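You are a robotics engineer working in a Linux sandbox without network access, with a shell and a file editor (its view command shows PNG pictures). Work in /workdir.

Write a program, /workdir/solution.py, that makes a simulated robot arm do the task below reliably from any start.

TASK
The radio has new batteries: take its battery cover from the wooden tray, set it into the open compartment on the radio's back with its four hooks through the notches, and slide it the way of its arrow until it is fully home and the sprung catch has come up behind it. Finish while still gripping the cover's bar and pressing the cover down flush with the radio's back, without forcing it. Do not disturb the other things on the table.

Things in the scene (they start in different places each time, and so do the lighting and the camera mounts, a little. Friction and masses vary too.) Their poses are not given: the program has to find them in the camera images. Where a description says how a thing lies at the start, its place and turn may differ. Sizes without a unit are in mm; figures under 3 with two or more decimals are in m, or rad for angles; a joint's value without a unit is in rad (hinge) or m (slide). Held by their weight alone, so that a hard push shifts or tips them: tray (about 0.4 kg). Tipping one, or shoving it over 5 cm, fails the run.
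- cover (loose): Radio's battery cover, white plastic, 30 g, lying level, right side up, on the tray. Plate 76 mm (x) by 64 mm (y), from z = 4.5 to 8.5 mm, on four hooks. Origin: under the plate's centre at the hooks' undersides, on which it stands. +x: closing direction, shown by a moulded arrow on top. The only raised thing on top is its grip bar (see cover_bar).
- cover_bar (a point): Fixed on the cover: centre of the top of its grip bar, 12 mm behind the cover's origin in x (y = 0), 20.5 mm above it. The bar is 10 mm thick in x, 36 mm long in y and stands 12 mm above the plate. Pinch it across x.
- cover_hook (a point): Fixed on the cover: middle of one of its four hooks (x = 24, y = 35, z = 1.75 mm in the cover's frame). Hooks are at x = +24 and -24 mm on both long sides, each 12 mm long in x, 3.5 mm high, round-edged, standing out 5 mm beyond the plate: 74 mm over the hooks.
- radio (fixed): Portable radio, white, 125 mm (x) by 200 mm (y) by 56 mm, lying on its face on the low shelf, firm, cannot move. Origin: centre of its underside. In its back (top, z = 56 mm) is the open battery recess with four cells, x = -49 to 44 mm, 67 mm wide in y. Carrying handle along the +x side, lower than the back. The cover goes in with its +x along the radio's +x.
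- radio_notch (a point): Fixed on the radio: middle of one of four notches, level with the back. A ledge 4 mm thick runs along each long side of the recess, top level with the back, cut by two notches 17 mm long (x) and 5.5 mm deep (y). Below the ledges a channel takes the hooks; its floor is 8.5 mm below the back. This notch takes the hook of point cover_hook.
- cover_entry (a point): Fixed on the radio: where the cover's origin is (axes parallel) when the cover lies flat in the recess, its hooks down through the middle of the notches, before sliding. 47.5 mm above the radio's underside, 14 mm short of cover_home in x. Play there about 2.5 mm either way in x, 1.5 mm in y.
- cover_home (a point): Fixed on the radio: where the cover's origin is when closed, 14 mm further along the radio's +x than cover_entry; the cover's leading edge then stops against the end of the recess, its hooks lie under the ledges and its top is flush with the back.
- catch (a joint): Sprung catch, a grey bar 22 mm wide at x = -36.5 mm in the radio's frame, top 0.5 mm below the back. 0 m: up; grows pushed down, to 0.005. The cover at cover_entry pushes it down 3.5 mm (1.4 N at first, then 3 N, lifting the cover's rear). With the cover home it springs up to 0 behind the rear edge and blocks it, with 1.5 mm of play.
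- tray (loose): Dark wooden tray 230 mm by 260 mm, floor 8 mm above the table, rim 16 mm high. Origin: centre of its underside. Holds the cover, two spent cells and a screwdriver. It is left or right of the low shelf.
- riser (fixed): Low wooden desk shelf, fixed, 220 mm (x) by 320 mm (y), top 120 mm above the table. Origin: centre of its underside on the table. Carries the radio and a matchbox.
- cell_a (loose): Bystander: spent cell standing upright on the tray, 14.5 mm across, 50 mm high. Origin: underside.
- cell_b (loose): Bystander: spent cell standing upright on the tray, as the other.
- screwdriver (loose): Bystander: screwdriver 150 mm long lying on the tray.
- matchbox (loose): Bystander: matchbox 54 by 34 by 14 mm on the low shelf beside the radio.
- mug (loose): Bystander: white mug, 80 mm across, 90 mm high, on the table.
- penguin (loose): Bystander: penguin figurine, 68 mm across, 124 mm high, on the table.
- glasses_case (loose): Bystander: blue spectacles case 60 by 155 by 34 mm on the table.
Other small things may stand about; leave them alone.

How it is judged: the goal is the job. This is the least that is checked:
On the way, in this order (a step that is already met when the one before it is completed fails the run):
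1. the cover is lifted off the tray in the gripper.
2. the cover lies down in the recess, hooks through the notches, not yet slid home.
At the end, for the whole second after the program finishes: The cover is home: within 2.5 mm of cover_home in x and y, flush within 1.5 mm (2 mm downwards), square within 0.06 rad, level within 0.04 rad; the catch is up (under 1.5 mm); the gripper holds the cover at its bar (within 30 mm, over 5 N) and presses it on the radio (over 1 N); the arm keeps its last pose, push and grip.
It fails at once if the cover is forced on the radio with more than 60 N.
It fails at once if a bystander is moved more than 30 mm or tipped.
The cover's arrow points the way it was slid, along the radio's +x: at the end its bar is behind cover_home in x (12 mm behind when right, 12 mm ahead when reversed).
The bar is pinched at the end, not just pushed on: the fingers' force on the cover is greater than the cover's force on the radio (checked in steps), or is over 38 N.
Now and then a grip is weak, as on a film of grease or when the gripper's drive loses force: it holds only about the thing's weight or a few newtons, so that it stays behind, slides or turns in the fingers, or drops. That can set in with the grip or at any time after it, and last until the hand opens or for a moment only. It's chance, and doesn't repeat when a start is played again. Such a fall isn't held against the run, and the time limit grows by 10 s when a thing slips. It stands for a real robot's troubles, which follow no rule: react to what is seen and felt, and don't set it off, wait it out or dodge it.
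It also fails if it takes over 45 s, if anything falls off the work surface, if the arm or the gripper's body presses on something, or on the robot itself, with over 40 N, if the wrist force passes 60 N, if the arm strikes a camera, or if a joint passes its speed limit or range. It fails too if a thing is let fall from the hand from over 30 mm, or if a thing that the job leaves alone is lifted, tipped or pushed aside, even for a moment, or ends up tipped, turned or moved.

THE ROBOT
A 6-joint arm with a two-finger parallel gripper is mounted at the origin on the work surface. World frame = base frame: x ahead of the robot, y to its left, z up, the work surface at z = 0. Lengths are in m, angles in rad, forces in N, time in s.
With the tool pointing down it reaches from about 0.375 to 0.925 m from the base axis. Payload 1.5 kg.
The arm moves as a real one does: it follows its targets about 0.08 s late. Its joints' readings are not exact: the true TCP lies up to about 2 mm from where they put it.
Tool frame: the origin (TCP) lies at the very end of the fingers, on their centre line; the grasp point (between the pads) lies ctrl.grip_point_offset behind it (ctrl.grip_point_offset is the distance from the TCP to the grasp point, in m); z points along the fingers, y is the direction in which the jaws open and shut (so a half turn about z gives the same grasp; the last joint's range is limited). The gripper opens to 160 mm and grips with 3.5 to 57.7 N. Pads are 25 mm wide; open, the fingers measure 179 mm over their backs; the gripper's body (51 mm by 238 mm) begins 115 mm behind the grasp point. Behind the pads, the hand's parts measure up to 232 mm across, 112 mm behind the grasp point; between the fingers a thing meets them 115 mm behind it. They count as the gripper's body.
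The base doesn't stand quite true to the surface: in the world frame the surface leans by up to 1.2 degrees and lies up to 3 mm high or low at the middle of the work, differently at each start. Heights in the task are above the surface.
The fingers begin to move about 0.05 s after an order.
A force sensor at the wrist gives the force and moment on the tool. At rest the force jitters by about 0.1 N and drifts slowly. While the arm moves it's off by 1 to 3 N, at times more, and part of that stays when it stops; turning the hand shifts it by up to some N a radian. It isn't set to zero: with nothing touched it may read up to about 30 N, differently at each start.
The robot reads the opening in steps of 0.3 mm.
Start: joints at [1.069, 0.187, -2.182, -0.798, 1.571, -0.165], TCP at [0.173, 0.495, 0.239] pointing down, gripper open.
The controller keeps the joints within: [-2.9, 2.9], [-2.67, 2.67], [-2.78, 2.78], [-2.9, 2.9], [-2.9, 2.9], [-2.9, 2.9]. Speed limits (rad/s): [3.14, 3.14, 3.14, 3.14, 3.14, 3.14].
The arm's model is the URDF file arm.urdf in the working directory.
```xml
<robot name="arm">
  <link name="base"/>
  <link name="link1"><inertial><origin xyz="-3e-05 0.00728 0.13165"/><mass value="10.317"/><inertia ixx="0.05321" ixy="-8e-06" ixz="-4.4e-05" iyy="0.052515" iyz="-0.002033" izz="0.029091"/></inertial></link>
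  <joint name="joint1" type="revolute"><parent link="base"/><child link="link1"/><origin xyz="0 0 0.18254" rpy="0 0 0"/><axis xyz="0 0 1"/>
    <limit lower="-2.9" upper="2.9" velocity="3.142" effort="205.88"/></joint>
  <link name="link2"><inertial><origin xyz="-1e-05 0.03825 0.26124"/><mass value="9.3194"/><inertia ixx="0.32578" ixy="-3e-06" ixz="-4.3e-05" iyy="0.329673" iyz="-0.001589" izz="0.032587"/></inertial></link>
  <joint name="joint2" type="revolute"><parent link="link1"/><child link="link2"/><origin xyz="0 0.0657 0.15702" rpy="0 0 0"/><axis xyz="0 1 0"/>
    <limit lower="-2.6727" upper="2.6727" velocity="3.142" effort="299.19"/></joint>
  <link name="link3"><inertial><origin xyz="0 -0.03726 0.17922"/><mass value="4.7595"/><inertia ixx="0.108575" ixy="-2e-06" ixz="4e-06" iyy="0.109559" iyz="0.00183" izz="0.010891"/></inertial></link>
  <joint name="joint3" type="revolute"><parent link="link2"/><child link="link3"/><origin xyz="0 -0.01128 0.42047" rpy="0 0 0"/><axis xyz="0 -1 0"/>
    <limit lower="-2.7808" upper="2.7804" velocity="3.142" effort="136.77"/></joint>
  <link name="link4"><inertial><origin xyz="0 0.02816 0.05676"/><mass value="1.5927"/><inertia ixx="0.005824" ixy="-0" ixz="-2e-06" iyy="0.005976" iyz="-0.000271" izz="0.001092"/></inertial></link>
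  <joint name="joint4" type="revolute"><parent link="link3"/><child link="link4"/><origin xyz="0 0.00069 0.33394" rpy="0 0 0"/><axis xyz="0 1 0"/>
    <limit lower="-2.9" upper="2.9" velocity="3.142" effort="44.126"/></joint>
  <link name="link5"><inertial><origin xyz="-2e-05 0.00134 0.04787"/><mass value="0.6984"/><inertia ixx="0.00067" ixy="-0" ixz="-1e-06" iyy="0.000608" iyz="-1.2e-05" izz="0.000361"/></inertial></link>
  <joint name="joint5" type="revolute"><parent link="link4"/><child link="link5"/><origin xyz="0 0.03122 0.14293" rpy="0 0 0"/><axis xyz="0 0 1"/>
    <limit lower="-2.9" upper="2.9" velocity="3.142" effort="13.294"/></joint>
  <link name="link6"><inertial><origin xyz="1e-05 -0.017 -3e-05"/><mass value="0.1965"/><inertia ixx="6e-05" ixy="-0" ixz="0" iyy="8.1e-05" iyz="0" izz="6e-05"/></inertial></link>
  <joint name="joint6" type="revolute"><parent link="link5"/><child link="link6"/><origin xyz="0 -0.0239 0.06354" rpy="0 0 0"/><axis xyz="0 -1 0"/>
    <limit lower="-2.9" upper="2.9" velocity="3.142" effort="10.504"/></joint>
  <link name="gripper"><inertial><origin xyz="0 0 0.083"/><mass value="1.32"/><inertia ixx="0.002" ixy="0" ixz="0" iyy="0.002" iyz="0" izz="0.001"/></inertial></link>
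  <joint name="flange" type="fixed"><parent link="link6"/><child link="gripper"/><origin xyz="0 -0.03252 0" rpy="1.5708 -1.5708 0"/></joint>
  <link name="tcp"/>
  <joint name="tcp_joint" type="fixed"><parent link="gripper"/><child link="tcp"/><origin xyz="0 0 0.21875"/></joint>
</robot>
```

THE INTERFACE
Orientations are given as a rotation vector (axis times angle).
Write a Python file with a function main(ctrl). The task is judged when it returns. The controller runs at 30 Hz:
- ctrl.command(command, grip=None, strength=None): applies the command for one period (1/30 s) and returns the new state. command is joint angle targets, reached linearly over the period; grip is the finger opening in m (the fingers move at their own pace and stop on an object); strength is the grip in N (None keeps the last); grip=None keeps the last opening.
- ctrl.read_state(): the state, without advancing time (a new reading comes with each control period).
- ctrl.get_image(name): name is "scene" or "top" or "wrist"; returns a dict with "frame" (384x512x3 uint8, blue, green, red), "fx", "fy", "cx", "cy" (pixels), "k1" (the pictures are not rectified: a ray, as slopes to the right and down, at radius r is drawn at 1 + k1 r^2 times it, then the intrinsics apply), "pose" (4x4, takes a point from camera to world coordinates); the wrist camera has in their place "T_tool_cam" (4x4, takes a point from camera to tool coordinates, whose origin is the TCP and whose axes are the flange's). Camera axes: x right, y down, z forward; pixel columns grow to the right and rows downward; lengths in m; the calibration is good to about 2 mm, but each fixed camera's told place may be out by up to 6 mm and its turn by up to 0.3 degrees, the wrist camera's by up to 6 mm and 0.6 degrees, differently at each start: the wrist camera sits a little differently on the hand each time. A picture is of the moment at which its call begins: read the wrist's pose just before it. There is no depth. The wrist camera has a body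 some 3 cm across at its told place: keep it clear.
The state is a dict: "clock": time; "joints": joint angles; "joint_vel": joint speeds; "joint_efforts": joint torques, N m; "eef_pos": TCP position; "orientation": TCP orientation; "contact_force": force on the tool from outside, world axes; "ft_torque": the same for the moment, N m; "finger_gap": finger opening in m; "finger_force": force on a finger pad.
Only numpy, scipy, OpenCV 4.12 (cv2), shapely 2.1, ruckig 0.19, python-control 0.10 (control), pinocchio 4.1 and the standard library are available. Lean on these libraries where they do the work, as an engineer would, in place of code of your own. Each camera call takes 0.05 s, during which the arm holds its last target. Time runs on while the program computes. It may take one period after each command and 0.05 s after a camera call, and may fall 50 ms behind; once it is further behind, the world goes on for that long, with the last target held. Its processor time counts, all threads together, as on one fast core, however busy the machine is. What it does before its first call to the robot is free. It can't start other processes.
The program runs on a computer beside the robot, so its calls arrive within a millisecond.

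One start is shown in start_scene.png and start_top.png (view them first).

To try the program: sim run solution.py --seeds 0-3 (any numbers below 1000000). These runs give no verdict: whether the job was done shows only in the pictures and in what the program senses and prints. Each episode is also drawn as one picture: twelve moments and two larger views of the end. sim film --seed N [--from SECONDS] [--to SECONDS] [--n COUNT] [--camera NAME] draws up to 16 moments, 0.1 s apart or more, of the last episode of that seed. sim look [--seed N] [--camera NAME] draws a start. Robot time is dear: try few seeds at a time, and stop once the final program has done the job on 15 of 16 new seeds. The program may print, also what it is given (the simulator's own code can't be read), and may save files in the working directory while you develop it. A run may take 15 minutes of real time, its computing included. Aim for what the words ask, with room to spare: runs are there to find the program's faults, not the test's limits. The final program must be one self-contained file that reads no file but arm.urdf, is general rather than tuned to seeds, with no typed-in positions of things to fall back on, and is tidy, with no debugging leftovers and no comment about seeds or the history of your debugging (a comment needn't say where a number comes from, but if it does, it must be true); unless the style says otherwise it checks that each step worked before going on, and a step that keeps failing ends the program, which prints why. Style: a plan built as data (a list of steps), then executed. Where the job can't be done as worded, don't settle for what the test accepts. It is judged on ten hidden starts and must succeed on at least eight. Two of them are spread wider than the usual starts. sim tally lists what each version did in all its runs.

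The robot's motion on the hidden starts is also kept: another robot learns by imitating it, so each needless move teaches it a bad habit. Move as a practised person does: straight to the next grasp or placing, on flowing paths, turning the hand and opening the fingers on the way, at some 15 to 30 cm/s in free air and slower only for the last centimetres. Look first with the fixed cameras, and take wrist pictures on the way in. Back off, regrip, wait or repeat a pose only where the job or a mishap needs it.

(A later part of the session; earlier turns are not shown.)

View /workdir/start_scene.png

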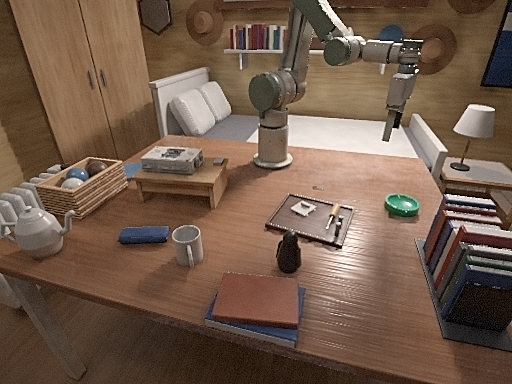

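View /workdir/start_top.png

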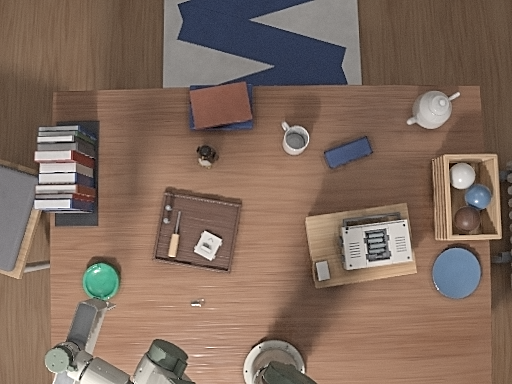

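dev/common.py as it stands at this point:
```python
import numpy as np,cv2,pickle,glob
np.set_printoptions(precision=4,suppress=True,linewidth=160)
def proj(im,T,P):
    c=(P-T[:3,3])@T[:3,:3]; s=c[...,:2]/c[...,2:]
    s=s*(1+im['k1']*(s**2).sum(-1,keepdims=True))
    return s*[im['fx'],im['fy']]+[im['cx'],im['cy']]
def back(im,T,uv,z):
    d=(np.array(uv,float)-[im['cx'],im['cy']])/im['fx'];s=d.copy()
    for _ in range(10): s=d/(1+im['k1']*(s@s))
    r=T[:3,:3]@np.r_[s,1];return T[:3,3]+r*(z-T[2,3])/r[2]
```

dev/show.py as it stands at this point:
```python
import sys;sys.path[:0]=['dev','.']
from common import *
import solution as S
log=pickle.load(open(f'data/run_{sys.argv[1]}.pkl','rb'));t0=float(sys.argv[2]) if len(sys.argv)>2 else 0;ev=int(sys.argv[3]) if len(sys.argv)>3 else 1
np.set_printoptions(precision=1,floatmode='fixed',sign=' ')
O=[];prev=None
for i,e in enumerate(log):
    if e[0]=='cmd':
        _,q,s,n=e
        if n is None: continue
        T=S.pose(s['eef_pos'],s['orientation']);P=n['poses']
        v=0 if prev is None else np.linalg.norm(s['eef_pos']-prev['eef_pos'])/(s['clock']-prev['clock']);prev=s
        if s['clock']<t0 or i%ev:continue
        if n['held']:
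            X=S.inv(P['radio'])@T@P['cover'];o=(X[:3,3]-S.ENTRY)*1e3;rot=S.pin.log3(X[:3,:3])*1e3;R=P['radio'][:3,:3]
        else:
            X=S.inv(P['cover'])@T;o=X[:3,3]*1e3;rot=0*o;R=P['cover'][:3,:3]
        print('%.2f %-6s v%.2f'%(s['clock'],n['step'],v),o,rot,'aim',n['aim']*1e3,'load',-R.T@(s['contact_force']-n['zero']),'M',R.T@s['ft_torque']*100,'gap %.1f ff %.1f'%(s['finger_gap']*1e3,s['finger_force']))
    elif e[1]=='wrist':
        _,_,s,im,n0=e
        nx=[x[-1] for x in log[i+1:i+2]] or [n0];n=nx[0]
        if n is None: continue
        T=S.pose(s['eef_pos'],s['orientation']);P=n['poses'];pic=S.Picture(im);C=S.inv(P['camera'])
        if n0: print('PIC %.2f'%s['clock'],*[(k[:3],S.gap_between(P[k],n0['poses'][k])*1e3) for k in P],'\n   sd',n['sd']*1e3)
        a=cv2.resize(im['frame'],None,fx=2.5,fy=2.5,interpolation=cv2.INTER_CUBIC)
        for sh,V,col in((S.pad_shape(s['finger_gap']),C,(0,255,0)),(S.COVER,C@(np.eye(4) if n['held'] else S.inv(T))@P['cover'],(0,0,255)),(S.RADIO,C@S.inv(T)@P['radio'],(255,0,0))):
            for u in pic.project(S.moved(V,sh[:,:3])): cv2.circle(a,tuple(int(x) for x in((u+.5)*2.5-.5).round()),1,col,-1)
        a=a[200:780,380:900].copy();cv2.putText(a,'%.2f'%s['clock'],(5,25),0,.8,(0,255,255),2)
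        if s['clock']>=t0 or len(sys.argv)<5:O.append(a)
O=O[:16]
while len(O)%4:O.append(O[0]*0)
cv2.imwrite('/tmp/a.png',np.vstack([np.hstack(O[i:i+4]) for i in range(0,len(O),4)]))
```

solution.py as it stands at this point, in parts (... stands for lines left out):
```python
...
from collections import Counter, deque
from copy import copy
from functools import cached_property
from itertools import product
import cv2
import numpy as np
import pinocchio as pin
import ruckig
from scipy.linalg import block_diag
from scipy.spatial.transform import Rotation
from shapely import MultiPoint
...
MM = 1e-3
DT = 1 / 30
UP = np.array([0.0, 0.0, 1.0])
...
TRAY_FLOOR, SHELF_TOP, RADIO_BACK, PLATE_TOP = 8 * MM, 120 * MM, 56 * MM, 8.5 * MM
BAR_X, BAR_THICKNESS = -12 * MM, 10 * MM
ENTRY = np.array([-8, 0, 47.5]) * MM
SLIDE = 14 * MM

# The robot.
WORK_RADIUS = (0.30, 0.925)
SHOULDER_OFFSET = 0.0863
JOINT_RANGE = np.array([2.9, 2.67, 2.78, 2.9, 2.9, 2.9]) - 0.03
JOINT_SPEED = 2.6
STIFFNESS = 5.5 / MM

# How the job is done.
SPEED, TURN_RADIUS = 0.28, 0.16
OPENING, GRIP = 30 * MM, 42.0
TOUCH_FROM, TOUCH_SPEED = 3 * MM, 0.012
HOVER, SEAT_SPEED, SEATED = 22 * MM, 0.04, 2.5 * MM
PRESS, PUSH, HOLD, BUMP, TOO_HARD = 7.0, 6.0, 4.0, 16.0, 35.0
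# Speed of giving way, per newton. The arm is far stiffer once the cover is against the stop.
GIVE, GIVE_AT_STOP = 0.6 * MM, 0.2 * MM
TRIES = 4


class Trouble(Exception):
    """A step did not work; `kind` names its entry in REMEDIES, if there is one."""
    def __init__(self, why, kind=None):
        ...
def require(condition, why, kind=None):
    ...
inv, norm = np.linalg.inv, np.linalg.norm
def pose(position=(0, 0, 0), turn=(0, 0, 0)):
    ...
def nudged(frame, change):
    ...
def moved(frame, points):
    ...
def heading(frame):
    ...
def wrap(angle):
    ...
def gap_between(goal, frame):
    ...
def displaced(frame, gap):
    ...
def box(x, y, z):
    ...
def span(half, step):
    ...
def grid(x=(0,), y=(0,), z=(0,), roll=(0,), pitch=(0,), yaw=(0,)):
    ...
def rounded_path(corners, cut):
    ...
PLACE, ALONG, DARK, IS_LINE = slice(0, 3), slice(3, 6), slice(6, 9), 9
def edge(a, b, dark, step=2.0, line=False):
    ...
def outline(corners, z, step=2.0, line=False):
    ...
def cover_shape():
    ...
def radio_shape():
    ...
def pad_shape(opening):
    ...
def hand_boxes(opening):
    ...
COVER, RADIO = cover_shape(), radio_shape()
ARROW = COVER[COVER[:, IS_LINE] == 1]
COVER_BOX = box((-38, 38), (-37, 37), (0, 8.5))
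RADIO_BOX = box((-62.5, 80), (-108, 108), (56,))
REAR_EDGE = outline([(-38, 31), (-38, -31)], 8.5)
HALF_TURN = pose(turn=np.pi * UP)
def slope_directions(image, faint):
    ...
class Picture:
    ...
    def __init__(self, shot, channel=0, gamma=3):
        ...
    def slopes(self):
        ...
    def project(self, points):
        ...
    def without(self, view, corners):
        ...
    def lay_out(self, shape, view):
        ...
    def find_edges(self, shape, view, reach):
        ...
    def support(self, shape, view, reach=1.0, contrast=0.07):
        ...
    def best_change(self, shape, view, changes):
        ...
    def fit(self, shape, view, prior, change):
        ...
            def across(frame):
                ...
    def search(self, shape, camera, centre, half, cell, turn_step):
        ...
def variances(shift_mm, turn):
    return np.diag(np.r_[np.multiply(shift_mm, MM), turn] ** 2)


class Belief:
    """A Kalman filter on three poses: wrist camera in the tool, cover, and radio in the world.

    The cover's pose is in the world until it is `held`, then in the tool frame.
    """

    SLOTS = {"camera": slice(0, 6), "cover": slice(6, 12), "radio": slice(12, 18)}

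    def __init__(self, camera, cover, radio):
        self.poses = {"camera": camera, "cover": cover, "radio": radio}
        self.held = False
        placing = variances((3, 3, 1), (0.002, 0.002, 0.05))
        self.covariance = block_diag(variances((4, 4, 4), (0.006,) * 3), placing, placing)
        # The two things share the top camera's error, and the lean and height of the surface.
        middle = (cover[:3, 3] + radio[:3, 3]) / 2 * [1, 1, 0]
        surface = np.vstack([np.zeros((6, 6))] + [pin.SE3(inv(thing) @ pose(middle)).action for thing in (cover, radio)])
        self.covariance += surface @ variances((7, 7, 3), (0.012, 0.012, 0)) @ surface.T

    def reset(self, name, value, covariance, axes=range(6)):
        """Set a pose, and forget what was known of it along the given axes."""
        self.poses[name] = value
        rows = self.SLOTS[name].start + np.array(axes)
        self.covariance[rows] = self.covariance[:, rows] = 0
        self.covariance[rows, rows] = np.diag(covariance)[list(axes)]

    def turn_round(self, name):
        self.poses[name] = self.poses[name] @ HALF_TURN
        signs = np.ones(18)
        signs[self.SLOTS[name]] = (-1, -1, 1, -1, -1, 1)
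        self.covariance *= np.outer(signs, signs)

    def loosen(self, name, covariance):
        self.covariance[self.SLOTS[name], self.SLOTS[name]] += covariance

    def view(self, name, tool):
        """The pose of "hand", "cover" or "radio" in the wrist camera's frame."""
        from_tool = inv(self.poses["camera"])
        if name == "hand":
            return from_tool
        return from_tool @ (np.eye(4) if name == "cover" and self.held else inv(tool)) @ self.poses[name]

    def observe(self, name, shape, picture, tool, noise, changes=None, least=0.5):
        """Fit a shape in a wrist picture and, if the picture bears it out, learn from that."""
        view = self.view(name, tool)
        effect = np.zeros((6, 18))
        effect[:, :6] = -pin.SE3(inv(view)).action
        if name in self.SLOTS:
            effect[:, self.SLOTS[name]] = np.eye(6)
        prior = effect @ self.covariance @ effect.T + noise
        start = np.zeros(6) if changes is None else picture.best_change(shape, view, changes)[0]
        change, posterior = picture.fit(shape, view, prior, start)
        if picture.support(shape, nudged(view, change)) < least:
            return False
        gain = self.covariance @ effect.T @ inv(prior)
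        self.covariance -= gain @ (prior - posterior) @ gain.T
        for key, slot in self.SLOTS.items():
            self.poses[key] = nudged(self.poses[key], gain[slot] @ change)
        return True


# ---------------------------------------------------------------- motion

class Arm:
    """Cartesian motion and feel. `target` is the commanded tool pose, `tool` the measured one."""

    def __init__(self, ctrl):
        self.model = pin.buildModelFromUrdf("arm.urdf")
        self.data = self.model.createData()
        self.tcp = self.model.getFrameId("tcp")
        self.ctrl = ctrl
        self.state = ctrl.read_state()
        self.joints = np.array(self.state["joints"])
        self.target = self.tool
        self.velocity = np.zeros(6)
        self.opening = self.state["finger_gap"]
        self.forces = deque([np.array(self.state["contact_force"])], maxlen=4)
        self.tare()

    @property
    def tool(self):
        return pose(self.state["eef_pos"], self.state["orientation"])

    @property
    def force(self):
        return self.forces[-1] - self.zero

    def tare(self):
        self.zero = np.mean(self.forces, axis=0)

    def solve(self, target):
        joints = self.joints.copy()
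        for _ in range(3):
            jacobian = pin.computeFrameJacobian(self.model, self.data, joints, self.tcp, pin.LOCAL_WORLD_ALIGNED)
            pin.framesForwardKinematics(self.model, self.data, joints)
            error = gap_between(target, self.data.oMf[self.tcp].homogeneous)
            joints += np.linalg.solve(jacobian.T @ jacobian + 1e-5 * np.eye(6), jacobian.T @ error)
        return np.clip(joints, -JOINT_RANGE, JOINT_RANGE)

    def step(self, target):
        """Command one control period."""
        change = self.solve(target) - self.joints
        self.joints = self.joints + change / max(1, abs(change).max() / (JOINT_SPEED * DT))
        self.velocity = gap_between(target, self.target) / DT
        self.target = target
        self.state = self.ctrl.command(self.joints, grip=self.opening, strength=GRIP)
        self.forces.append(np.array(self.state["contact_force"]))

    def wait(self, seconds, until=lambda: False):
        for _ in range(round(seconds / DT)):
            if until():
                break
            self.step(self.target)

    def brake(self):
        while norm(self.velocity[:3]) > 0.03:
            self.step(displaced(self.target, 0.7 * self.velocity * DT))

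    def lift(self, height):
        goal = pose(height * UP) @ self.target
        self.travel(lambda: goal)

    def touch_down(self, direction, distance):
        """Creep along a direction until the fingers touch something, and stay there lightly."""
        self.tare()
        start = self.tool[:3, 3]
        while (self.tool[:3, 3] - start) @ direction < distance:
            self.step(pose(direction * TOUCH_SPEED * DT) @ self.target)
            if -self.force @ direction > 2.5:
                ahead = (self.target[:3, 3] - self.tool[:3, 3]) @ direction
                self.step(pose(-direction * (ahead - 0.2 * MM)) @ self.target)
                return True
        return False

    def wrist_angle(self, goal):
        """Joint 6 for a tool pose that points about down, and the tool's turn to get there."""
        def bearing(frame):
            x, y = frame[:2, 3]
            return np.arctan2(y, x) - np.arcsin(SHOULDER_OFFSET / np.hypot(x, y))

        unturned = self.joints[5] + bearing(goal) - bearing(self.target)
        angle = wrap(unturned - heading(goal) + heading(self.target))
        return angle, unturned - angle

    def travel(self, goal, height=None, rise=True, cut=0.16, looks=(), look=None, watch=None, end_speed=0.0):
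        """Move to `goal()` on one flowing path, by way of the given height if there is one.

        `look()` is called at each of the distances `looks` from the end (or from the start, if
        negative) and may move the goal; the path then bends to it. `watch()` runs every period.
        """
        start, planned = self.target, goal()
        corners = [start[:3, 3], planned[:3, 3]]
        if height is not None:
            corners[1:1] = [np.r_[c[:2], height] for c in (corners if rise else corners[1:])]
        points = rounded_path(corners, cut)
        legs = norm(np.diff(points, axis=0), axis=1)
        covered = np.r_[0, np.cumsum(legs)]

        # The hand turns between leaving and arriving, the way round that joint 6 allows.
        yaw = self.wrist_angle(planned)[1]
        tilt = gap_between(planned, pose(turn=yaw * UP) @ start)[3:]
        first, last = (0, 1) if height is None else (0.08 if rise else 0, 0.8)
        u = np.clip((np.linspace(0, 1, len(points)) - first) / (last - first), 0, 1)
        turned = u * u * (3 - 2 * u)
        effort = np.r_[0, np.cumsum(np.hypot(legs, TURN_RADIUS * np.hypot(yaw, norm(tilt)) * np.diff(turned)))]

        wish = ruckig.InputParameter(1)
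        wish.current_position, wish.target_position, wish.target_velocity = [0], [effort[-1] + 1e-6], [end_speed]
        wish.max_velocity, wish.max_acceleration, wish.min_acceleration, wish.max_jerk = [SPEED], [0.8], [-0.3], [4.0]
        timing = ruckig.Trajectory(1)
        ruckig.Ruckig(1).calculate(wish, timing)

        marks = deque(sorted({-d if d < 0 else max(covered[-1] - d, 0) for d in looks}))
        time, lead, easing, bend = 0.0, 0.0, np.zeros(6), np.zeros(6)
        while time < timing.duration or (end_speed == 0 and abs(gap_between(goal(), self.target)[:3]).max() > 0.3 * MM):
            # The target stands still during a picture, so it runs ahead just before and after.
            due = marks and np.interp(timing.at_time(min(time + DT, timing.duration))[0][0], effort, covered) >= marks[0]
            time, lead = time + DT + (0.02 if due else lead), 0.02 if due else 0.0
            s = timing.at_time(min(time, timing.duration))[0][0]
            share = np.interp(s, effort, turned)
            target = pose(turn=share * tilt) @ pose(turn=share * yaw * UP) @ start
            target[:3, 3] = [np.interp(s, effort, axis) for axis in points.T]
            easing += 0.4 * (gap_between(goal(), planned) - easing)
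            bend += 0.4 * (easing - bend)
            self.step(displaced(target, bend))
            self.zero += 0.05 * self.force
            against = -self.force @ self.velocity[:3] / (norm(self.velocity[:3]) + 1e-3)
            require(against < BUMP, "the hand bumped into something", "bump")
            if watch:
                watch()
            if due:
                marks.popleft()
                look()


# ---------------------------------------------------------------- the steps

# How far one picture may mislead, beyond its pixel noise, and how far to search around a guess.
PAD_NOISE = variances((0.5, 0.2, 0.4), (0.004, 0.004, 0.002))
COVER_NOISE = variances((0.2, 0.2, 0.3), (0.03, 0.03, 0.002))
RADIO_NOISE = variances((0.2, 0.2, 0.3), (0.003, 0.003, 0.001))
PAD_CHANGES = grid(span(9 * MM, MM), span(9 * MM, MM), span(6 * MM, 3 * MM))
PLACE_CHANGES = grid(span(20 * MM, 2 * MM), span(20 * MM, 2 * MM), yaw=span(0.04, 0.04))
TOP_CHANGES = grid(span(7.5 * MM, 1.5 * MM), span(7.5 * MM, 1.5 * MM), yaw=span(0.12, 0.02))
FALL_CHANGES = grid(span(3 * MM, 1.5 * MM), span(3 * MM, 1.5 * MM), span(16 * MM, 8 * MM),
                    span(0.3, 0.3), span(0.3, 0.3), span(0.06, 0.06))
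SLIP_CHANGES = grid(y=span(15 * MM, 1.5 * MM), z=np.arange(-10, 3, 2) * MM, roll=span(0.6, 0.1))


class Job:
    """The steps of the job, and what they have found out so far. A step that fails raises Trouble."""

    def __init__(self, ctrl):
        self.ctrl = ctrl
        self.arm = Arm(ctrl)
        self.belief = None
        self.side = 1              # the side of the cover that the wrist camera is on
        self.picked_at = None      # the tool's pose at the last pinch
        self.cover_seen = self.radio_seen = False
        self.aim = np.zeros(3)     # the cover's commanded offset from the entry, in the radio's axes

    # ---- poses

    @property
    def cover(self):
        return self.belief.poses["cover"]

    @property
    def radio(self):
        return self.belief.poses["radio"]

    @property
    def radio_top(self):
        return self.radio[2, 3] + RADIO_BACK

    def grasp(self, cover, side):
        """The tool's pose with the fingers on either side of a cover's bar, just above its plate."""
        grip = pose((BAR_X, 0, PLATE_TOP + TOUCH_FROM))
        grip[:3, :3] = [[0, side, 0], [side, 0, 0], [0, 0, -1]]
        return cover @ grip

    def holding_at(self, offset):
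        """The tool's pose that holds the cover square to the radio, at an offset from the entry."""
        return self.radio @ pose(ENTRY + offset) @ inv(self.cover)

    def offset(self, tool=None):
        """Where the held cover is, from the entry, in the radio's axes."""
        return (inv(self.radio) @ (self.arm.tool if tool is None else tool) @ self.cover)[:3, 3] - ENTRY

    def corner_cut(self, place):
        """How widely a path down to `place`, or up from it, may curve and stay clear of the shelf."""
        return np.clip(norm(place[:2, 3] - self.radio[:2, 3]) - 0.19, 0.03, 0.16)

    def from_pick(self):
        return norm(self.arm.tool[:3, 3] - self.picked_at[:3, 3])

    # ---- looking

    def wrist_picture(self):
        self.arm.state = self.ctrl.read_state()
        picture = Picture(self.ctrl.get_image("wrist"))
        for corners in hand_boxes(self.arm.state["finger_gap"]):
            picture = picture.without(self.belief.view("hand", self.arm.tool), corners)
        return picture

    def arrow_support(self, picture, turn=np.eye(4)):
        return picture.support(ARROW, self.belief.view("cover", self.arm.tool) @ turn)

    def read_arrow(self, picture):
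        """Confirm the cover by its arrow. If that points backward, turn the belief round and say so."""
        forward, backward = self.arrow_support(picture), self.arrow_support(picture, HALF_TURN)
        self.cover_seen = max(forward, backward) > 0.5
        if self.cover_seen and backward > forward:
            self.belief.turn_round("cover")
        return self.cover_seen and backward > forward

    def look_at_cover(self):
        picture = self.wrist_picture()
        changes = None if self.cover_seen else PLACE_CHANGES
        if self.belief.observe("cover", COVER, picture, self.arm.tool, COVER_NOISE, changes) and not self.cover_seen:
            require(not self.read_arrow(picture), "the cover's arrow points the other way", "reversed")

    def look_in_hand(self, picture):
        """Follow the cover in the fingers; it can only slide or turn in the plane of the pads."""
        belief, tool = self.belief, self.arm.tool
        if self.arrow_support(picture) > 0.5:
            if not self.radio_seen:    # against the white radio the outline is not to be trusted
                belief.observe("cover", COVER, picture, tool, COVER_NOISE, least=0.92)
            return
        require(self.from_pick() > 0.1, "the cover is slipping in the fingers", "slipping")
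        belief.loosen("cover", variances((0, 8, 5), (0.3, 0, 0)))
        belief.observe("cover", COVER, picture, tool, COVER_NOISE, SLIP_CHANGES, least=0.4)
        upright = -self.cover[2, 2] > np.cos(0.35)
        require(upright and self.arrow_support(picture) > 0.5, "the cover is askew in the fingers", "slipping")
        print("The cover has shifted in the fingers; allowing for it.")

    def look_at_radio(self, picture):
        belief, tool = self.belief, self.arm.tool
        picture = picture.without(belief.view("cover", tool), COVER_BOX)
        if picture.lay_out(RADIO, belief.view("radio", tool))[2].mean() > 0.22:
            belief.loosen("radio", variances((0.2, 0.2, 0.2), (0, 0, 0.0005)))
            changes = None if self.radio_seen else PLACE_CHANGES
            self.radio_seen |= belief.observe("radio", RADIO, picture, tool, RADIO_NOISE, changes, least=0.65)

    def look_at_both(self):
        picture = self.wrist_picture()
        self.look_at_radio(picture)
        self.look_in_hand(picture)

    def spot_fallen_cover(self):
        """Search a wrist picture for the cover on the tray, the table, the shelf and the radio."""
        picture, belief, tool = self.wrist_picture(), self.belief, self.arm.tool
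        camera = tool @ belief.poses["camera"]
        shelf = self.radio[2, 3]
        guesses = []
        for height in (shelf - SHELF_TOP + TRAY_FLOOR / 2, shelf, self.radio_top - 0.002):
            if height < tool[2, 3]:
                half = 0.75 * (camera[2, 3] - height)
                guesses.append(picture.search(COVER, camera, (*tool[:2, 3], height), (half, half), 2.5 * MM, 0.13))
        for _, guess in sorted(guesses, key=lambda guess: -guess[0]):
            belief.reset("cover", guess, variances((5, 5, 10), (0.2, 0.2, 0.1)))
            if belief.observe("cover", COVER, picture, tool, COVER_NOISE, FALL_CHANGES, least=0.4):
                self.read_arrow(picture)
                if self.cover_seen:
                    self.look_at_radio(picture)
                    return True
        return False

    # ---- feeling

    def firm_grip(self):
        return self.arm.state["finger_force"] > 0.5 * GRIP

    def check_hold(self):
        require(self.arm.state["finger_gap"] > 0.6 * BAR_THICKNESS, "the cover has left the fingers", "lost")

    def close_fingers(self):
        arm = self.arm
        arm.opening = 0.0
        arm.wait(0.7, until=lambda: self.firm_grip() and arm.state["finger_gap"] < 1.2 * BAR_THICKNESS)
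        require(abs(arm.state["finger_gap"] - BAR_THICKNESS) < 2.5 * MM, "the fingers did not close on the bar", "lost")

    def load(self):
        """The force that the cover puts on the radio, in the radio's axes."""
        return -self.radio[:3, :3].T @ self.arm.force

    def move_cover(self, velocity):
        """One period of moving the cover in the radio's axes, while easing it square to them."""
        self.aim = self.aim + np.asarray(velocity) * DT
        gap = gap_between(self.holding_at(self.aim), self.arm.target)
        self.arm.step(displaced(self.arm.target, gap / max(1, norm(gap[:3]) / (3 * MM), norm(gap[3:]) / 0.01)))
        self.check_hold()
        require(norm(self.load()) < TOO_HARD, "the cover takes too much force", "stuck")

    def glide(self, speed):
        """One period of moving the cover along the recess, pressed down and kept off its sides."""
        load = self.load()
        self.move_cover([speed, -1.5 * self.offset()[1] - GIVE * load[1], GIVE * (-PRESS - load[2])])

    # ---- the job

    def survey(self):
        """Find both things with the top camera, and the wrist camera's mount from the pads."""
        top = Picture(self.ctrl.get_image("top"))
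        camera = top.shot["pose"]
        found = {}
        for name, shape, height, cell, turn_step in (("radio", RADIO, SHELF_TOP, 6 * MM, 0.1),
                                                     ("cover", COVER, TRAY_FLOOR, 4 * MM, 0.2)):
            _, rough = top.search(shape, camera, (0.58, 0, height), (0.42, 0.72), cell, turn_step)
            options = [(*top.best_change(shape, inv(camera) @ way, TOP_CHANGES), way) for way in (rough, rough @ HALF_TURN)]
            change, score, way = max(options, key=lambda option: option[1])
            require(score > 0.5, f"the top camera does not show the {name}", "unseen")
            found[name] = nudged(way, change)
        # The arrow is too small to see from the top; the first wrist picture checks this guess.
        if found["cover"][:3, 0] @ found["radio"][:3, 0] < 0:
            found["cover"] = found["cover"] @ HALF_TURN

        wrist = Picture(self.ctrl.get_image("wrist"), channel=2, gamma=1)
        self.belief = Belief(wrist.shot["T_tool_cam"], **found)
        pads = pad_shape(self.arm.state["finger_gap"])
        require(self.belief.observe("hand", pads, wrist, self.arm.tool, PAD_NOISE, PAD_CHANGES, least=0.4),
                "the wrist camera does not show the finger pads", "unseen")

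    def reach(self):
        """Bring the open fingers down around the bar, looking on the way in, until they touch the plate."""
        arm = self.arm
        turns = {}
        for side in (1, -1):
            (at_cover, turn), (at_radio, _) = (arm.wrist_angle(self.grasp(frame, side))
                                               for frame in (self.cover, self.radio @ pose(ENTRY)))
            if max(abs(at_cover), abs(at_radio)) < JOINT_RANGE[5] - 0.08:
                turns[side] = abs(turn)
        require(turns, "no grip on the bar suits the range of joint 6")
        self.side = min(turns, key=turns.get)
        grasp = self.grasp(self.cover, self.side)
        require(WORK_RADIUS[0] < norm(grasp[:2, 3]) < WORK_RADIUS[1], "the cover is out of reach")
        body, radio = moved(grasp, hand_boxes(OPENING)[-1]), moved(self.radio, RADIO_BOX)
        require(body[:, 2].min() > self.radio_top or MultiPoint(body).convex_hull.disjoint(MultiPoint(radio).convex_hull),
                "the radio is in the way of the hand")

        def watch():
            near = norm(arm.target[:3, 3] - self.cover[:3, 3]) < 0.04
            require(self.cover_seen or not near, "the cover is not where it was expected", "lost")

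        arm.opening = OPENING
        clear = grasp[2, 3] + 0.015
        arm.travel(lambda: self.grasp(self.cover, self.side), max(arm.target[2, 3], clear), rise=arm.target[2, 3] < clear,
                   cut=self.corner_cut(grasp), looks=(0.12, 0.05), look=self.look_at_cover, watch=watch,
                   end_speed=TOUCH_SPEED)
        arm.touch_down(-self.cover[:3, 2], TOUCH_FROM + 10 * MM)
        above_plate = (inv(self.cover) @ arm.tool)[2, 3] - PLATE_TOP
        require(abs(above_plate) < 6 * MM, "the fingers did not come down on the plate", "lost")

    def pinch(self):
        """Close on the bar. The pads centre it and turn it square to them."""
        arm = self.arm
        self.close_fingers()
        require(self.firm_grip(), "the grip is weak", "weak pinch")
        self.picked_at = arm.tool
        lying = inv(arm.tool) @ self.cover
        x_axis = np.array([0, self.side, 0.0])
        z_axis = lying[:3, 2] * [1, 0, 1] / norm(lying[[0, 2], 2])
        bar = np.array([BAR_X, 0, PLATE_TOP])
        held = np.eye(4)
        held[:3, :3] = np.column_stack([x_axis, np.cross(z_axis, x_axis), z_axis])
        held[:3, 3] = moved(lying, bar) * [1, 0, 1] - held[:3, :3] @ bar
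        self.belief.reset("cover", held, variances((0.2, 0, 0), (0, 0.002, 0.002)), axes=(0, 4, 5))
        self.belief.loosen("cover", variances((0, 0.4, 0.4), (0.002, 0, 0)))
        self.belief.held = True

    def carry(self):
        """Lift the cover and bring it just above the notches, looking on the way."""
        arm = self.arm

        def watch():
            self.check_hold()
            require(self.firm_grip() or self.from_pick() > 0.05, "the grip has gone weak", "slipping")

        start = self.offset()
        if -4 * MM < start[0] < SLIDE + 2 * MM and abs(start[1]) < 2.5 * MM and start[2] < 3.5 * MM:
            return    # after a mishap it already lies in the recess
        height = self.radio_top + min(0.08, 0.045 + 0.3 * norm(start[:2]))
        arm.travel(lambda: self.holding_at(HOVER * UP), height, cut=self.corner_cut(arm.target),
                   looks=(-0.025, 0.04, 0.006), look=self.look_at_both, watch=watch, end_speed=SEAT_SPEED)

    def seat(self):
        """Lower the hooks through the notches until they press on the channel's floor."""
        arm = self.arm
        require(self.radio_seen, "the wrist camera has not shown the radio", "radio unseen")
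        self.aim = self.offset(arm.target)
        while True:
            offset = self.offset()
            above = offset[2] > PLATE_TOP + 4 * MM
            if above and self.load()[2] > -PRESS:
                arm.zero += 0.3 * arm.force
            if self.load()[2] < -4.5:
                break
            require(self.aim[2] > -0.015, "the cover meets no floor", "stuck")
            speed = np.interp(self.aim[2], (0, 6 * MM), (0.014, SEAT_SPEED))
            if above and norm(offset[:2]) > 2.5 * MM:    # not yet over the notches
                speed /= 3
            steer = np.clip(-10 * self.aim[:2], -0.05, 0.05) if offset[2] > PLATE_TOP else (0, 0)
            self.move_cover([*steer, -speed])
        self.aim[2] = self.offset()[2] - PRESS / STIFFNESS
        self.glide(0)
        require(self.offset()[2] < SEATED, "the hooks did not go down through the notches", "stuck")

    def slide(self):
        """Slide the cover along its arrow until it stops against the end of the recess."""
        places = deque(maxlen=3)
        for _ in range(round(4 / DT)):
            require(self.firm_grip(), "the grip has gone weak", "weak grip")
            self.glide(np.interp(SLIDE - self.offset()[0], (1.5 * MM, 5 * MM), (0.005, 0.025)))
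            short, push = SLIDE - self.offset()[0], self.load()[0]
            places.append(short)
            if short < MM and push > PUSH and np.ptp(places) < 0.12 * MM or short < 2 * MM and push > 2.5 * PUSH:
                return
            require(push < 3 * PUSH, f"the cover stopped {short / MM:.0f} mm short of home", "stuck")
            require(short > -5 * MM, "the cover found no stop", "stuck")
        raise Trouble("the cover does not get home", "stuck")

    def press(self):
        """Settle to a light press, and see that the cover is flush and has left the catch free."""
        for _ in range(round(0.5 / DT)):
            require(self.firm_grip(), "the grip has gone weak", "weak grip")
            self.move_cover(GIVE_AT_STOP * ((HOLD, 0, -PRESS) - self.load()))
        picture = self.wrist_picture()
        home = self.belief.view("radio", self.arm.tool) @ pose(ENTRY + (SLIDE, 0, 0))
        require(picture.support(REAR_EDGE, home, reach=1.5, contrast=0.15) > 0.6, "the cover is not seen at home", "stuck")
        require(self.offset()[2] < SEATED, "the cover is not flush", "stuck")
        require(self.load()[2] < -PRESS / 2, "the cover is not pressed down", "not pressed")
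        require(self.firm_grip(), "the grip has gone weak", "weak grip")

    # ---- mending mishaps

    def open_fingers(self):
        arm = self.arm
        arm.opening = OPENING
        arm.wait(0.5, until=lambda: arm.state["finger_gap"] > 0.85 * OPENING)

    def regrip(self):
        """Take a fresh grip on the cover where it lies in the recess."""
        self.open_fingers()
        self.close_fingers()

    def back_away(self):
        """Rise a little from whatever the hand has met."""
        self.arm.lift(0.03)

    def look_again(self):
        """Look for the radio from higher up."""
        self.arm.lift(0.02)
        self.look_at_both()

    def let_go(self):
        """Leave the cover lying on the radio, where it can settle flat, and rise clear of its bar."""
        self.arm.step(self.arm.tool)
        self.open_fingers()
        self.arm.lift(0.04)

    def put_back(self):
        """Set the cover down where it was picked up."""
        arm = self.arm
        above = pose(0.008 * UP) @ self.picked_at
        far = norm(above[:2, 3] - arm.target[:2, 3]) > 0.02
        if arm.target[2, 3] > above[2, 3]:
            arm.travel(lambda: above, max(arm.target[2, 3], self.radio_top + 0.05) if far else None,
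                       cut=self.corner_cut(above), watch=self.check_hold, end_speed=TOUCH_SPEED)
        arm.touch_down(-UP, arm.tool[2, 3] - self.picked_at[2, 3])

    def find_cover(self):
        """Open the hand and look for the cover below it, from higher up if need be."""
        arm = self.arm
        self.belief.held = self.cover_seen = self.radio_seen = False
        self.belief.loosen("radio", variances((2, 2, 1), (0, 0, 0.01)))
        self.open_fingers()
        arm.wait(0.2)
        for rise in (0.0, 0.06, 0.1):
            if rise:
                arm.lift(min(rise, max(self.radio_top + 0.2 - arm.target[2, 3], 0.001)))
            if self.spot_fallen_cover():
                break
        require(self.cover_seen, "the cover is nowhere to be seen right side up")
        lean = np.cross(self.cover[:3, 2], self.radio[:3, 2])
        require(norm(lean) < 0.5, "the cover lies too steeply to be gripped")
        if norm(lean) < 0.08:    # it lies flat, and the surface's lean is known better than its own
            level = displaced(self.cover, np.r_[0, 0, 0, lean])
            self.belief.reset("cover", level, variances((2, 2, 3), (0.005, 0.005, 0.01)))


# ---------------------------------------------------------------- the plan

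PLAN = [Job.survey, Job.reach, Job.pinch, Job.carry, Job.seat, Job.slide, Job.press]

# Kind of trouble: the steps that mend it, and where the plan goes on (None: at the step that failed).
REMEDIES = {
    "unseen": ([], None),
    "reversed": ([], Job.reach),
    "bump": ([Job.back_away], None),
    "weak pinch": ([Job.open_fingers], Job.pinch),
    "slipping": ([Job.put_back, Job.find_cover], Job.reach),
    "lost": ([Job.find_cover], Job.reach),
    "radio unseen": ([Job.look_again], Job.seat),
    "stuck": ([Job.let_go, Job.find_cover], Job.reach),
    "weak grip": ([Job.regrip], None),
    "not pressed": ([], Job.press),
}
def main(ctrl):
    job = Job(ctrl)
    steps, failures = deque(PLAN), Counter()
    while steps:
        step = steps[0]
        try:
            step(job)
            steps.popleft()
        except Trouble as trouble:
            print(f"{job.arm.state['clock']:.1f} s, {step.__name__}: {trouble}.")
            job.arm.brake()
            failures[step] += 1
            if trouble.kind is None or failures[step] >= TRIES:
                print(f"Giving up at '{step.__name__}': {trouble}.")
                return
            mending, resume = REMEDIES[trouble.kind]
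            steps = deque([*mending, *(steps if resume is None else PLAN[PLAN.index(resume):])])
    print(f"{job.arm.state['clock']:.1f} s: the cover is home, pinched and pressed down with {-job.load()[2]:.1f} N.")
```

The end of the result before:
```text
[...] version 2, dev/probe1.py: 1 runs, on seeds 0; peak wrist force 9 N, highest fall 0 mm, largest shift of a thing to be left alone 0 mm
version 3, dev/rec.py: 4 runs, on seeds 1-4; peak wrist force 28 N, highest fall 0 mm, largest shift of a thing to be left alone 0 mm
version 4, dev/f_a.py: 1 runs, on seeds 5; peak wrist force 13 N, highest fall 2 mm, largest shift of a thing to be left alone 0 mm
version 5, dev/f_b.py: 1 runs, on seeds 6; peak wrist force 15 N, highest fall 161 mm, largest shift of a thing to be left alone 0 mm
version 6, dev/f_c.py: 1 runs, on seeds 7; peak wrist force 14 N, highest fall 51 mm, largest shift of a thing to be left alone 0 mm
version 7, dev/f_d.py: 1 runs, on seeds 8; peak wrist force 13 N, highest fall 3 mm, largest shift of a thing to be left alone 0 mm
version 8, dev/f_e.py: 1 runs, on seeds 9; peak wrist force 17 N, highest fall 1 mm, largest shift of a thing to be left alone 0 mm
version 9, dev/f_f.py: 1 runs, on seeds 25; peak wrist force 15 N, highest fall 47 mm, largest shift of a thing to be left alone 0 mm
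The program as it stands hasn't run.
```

```bash
cd /workdir; python3 - <<'E'
s=open('solution.py').read()
def rep(a,b):
    global s
    assert s.count(a)==1,a
    s=s.replace(a,b)
a,b=s.index("    def look_in_hand("),s.index("    def look_at_radio(")
s=s[:a]+'''    def look_in_hand(self, picture):
        """Follow the cover in the fingers; it can only slide or turn in the plane of the pads."""
        belief, tool = self.belief, self.arm.tool
        if not self.felt_slip:
            if not self.radio_seen:    # against the white radio the outline is less exact
                belief.observe("cover", COVER, picture, tool, COVER_NOISE, least=0.92)
            if self.arrow_support(picture) > 0.5:
                return
            require(self.from_pick() > 0.1, "the cover is slipping in the fingers", "slipping")
        self.felt_slip = False
        belief.loosen("cover", variances((0, 8, 5), (0.2, 0, 0)))
        belief.observe("cover", COVER, picture, tool, COVER_NOISE, SLIP_CHANGES, least=0.3)
        upright = -self.cover[2, 2] > np.cos(0.35)
        require(upright and self.arrow_support(picture) > 0.5, "the cover is askew in the fingers", "slipping")
        print("The grip has slipped; the cover's place in the fingers is measured afresh.")

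'''+s[b:]
rep('''            require(self.firm_grip() or self.from_pick() > 0.05, "the grip has gone weak", "slipping")
''','''            require(self.firm_grip() or self.from_pick() > 0.05, "the grip has gone weak", "slipping")
            self.felt_slip |= not self.firm_grip()
            return self.felt_slip and self.firm_grip()
''')
rep('''        self.cover_seen = self.radio_seen = False
        self.aim''','''        self.cover_seen = self.radio_seen = False
        self.felt_slip = False     # the grip has been weak since the cover was last seen in it
        self.aim''')
rep('''        self.belief.held = True
''','''        self.belief.held, self.felt_slip = True, False
''')
rep('variances((0.2, 0, 0), (0, 0.002, 0.002)), axes','variances((0.5, 0, 0), (0, 0.002, 0.002)), axes')
rep('''negative) and may move the goal; the path then bends to it. `watch()` runs every period.
''','''negative) and may move the goal; the path then bends to it. `watch()` runs every period
        and may return True to ask for an extra look.
''')
rep('''            if watch:
                watch()
            if due:
                marks.popleft()
                look()
''','''            if due:
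                marks.popleft()
            if (watch and watch()) or due:
                look()
''')
rep('''            due = marks and np.interp(timing.at_time(min(time + DT, timing.duration))[0][0], effort, covered) >= marks[0]
            time, lead = time + DT + (0.02 if due else lead), 0.02 if due else 0.0
            s = timing.at_time(min(time, timing.duration))[0][0]
''','''            due = bool(marks) and np.interp(progress(time + DT), effort, covered) >= marks[0]
            time += DT + (CAMERA_LEAD if due or was_due else 0)
            was_due = due
            s = progress(time)
''')
rep('''        marks = deque(sorted(''','''        def progress(time):
            return timing.at_time(min(time, timing.duration))[0][0]

        def off_goal():
            return norm(gap_between(goal(), self.target)[:3]) > 0.4 * MM

        marks = deque(sorted(''')
rep('''        time, lead, easing, bend = 0.0, 0.0, np.zeros(6), np.zeros(6)
        while time < timing.duration or (end_speed == 0 and abs(gap_between(goal(), self.target)[:3]).max() > 0.3 * MM):''','''        time, was_due, easing, bend = 0.0, False, np.zeros(6), np.zeros(6)
        while time < timing.duration or (settle and off_goal()):''')
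rep("look=None, watch=None, end_speed=0.0):","look=None, watch=None,\n               end_speed=0.0, settle=False):")
rep("and may return True to ask for an extra look.\n","and may return True to ask for an extra look. `settle` lets a late bend run out.\n")
rep('''                   end_speed=TOUCH_SPEED)
        arm.touch_down(-self.cover''','''                   end_speed=TOUCH_SPEED, settle=True)
        arm.touch_down(-self.cover''')
rep("STIFFNESS = 5.5 / MM\n","STIFFNESS = 5.5 / MM\nCAMERA_LEAD = 0.02\n")
rep('''            above = offset[2] > PLATE_TOP + 4 * MM
            if above and self.load()[2] > -PRESS:
                arm.zero += 0.3 * arm.force
            if self.load()[2] < -4.5:
                break
''','''            above = offset[2] > PLATE_TOP + 4 * MM
            if above:
                arm.zero += 0.3 * arm.force
            if self.load()[2] < -SEAT_FORCE:
                break
''')
rep("PRESS, PUSH, HOLD, BUMP, TOO_HARD = 7.0, 6.0, 4.0, 16.0, 35.0\n","""TOUCH_FORCE, BUMP, TOO_HARD = 2.5, 16.0, 35.0
SEAT_FORCE = 4.5           # more than the catch pushes back
PRESS, PUSH, HOLD = 7.0, 6.0, 4.0
""")
rep("@ direction > 2.5:","@ direction > TOUCH_FORCE:")
rep('''    def back_away(self):
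        """Rise a little from whatever the hand has met."""
        self.arm.lift(0.03)
''','''    def halt(self):
        self.arm.brake()

    def back_away(self):
        """Rise a little from whatever the hand has met."""
        self.arm.step(self.arm.tool)
        self.arm.lift(0.03)
''')
rep("            job.arm.brake()\n","")
rep('"reversed": ([], ','"reversed": ([Job.halt], ')
rep('"slipping": ([Job.put','"slipping": ([Job.halt, Job.put')
rep('"lost": ([Job.find','"lost": ([Job.halt, Job.find')
rep("while norm(self.velocity[:3]) > 0.03:","while norm(self.velocity[:3]) > 0.05:")
open('solution.py','w').write(s)
E
for s in $(seq 0 39); do sim look --seed $s --camera wrist; done | sed 's/picture: //' > /tmp/wl.txt
cat > dev/tpad.py <<'E'
import sys,time;sys.path[:0]=['dev','.']
from common import *
import solution as S
np.set_printoptions(precision=1,floatmode='fixed',sign=' ')
d=pickle.load(open(sorted(glob.glob('data/p0*'))[0],'rb'));O=[]
for i,f in enumerate(open('/tmp/wl.txt').read().split()):
    shot=dict(d['wrist']);shot['frame']=cv2.imread(f);p=S.Picture(shot,2,1);b=S.Belief(shot['T_tool_cam'],S.pose((.5,0,0)),S.pose((.5,.3,.12)));sh=S.pad_shape(.16)
    ok=b.observe('hand',sh,p,np.eye(4),S.PAD_NOISE,S.PAD_CHANGES,least=.4);V=b.view('hand',None)
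    print(i,ok,'%.2f'%p.support(sh,V),S.gap_between(b.poses['camera'],shot['T_tool_cam'])*1e3)
    a=cv2.resize(shot['frame'],None,fx=2,fy=2)
    for u in p.project(S.moved(V,sh[:,:3])): a[int(u[1]*2+1),int(u[0]*2+1)]=(0,255,0)
    O.append(np.hstack([a[400:610,150:330],a[400:610,680:860]]))
cv2.imwrite('/tmp/a.png',np.vstack([np.hstack(O[i:i+5]) for i in range(0,40,5)]))
E
python3 dev/tpad.py
```

View /tmp/a.png

```text
0 True 0.94 [ 3.2 -2.0  1.8 -2.9  1.4 -2.6]
1 True 1.00 [ 2.6  3.4  1.5 -1.4  1.1 -8.0]
2 True 0.98 [  4.2  -0.9  -1.0   4.2   1.2 -10.0]
3 True 0.90 [-0.0 -0.3  2.7 -1.2  0.1 -4.3]
4 True 1.00 [-1.0  0.5 -3.9  2.1  0.1 -1.1]
5 True 0.98 [-3.9 -0.9 -1.7  4.5  0.4 -9.5]
6 True 0.97 [ 0.5 -2.0  4.4 -0.9  0.9 -3.6]
7 True 0.95 [ 0.3  1.6  1.2  1.3  2.3 -2.7]
8 True 1.00 [  1.4   1.6   0.7   2.3   1.8 -10.6]
9 True 0.98 [ 0.6 -1.9  1.8  4.0 -3.0 -4.6]
10 True 1.00 [ 3.4  3.4 -2.7 -2.2  0.1 -4.8]
11 True 0.98 [ 4.7 -1.5 -2.2  5.7  0.0 -7.1]
12 True 0.93 [-1.4  0.5  3.2 -0.8  0.8 -3.9]
13 True 0.99 [ 0.8 -2.9  3.1  5.1 -2.2 -9.1]
14 True 1.00 [ 3.0 -0.6  1.4  3.0 -0.9 -4.7]
15 True 0.93 [-0.5  4.9  3.9 -1.1  3.8 -9.0]
16 True 0.90 [ 3.2  0.8  2.2  1.6  3.0 -6.5]
17 True 0.99 [ -2.6   1.3   4.6   6.7  -1.5 -12.9]
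18 True 0.99 [ 3.6 -0.6  4.3  3.9  2.3 -9.8]
19 True 0.99 [  1.6   3.0   0.4   2.7  -1.5 -11.9]
20 True 0.98 [-0.1 -0.5  2.5 -0.8  2.8 -5.3]
21 True 1.00 [-1.4 -0.1  2.1  4.4 -1.0 -7.7]
22 True 0.99 [ 2.3 -1.0 -1.7  0.3 -1.9 -3.1]
23 True 0.98 [  1.4  -0.8   4.8   2.9   3.3 -10.7]
24 True 0.97 [-4.2  4.2 -1.3 -1.6 -1.7 -4.4]
25 True 0.89 [ 2.8  3.3  0.3 -3.7 -0.1 -3.6]
26 True 0.98 [ 4.4  1.7  1.3  1.7  2.5 -6.9]
27 True 1.00 [-0.7 -4.2 -2.6  0.9  0.5 -4.5]
28 True 0.95 [-2.2  2.4 -1.9  1.7 -4.4 -6.9]
29 True 0.96 [ 3.3 -0.7  2.7 -1.3  1.1 -1.0]
30 True 0.98 [ 3.4  0.4 -2.8 -0.8 -0.9 -1.3]
31 True 0.98 [ -2.7  -3.9   1.0   7.6  -0.1 -12.6]
32 True 1.00 [  0.2   0.5   3.4   1.2  -2.0 -13.9]
33 True 0.99 [ -4.8   0.5   0.3   4.3  -2.3 -11.2]
34 True 1.00 [ 4.0  2.0  1.0  2.9 -0.8 -8.4]
35 True 0.98 [ 3.7 -1.0 -4.0 -1.9 -0.4 -0.0]
36 True 0.99 [-0.3 -2.1 -2.1  1.7 -3.1 -5.0]
37 True 1.00 [ 1.7  1.6 -4.1  2.2 -3.2 -5.6]
38 True 0.96 [  2.8  -0.9   1.8   3.7   3.8 -10.7]
39 True 0.94 [-2.0 -2.6  0.4  0.3  1.2 -4.5]
```

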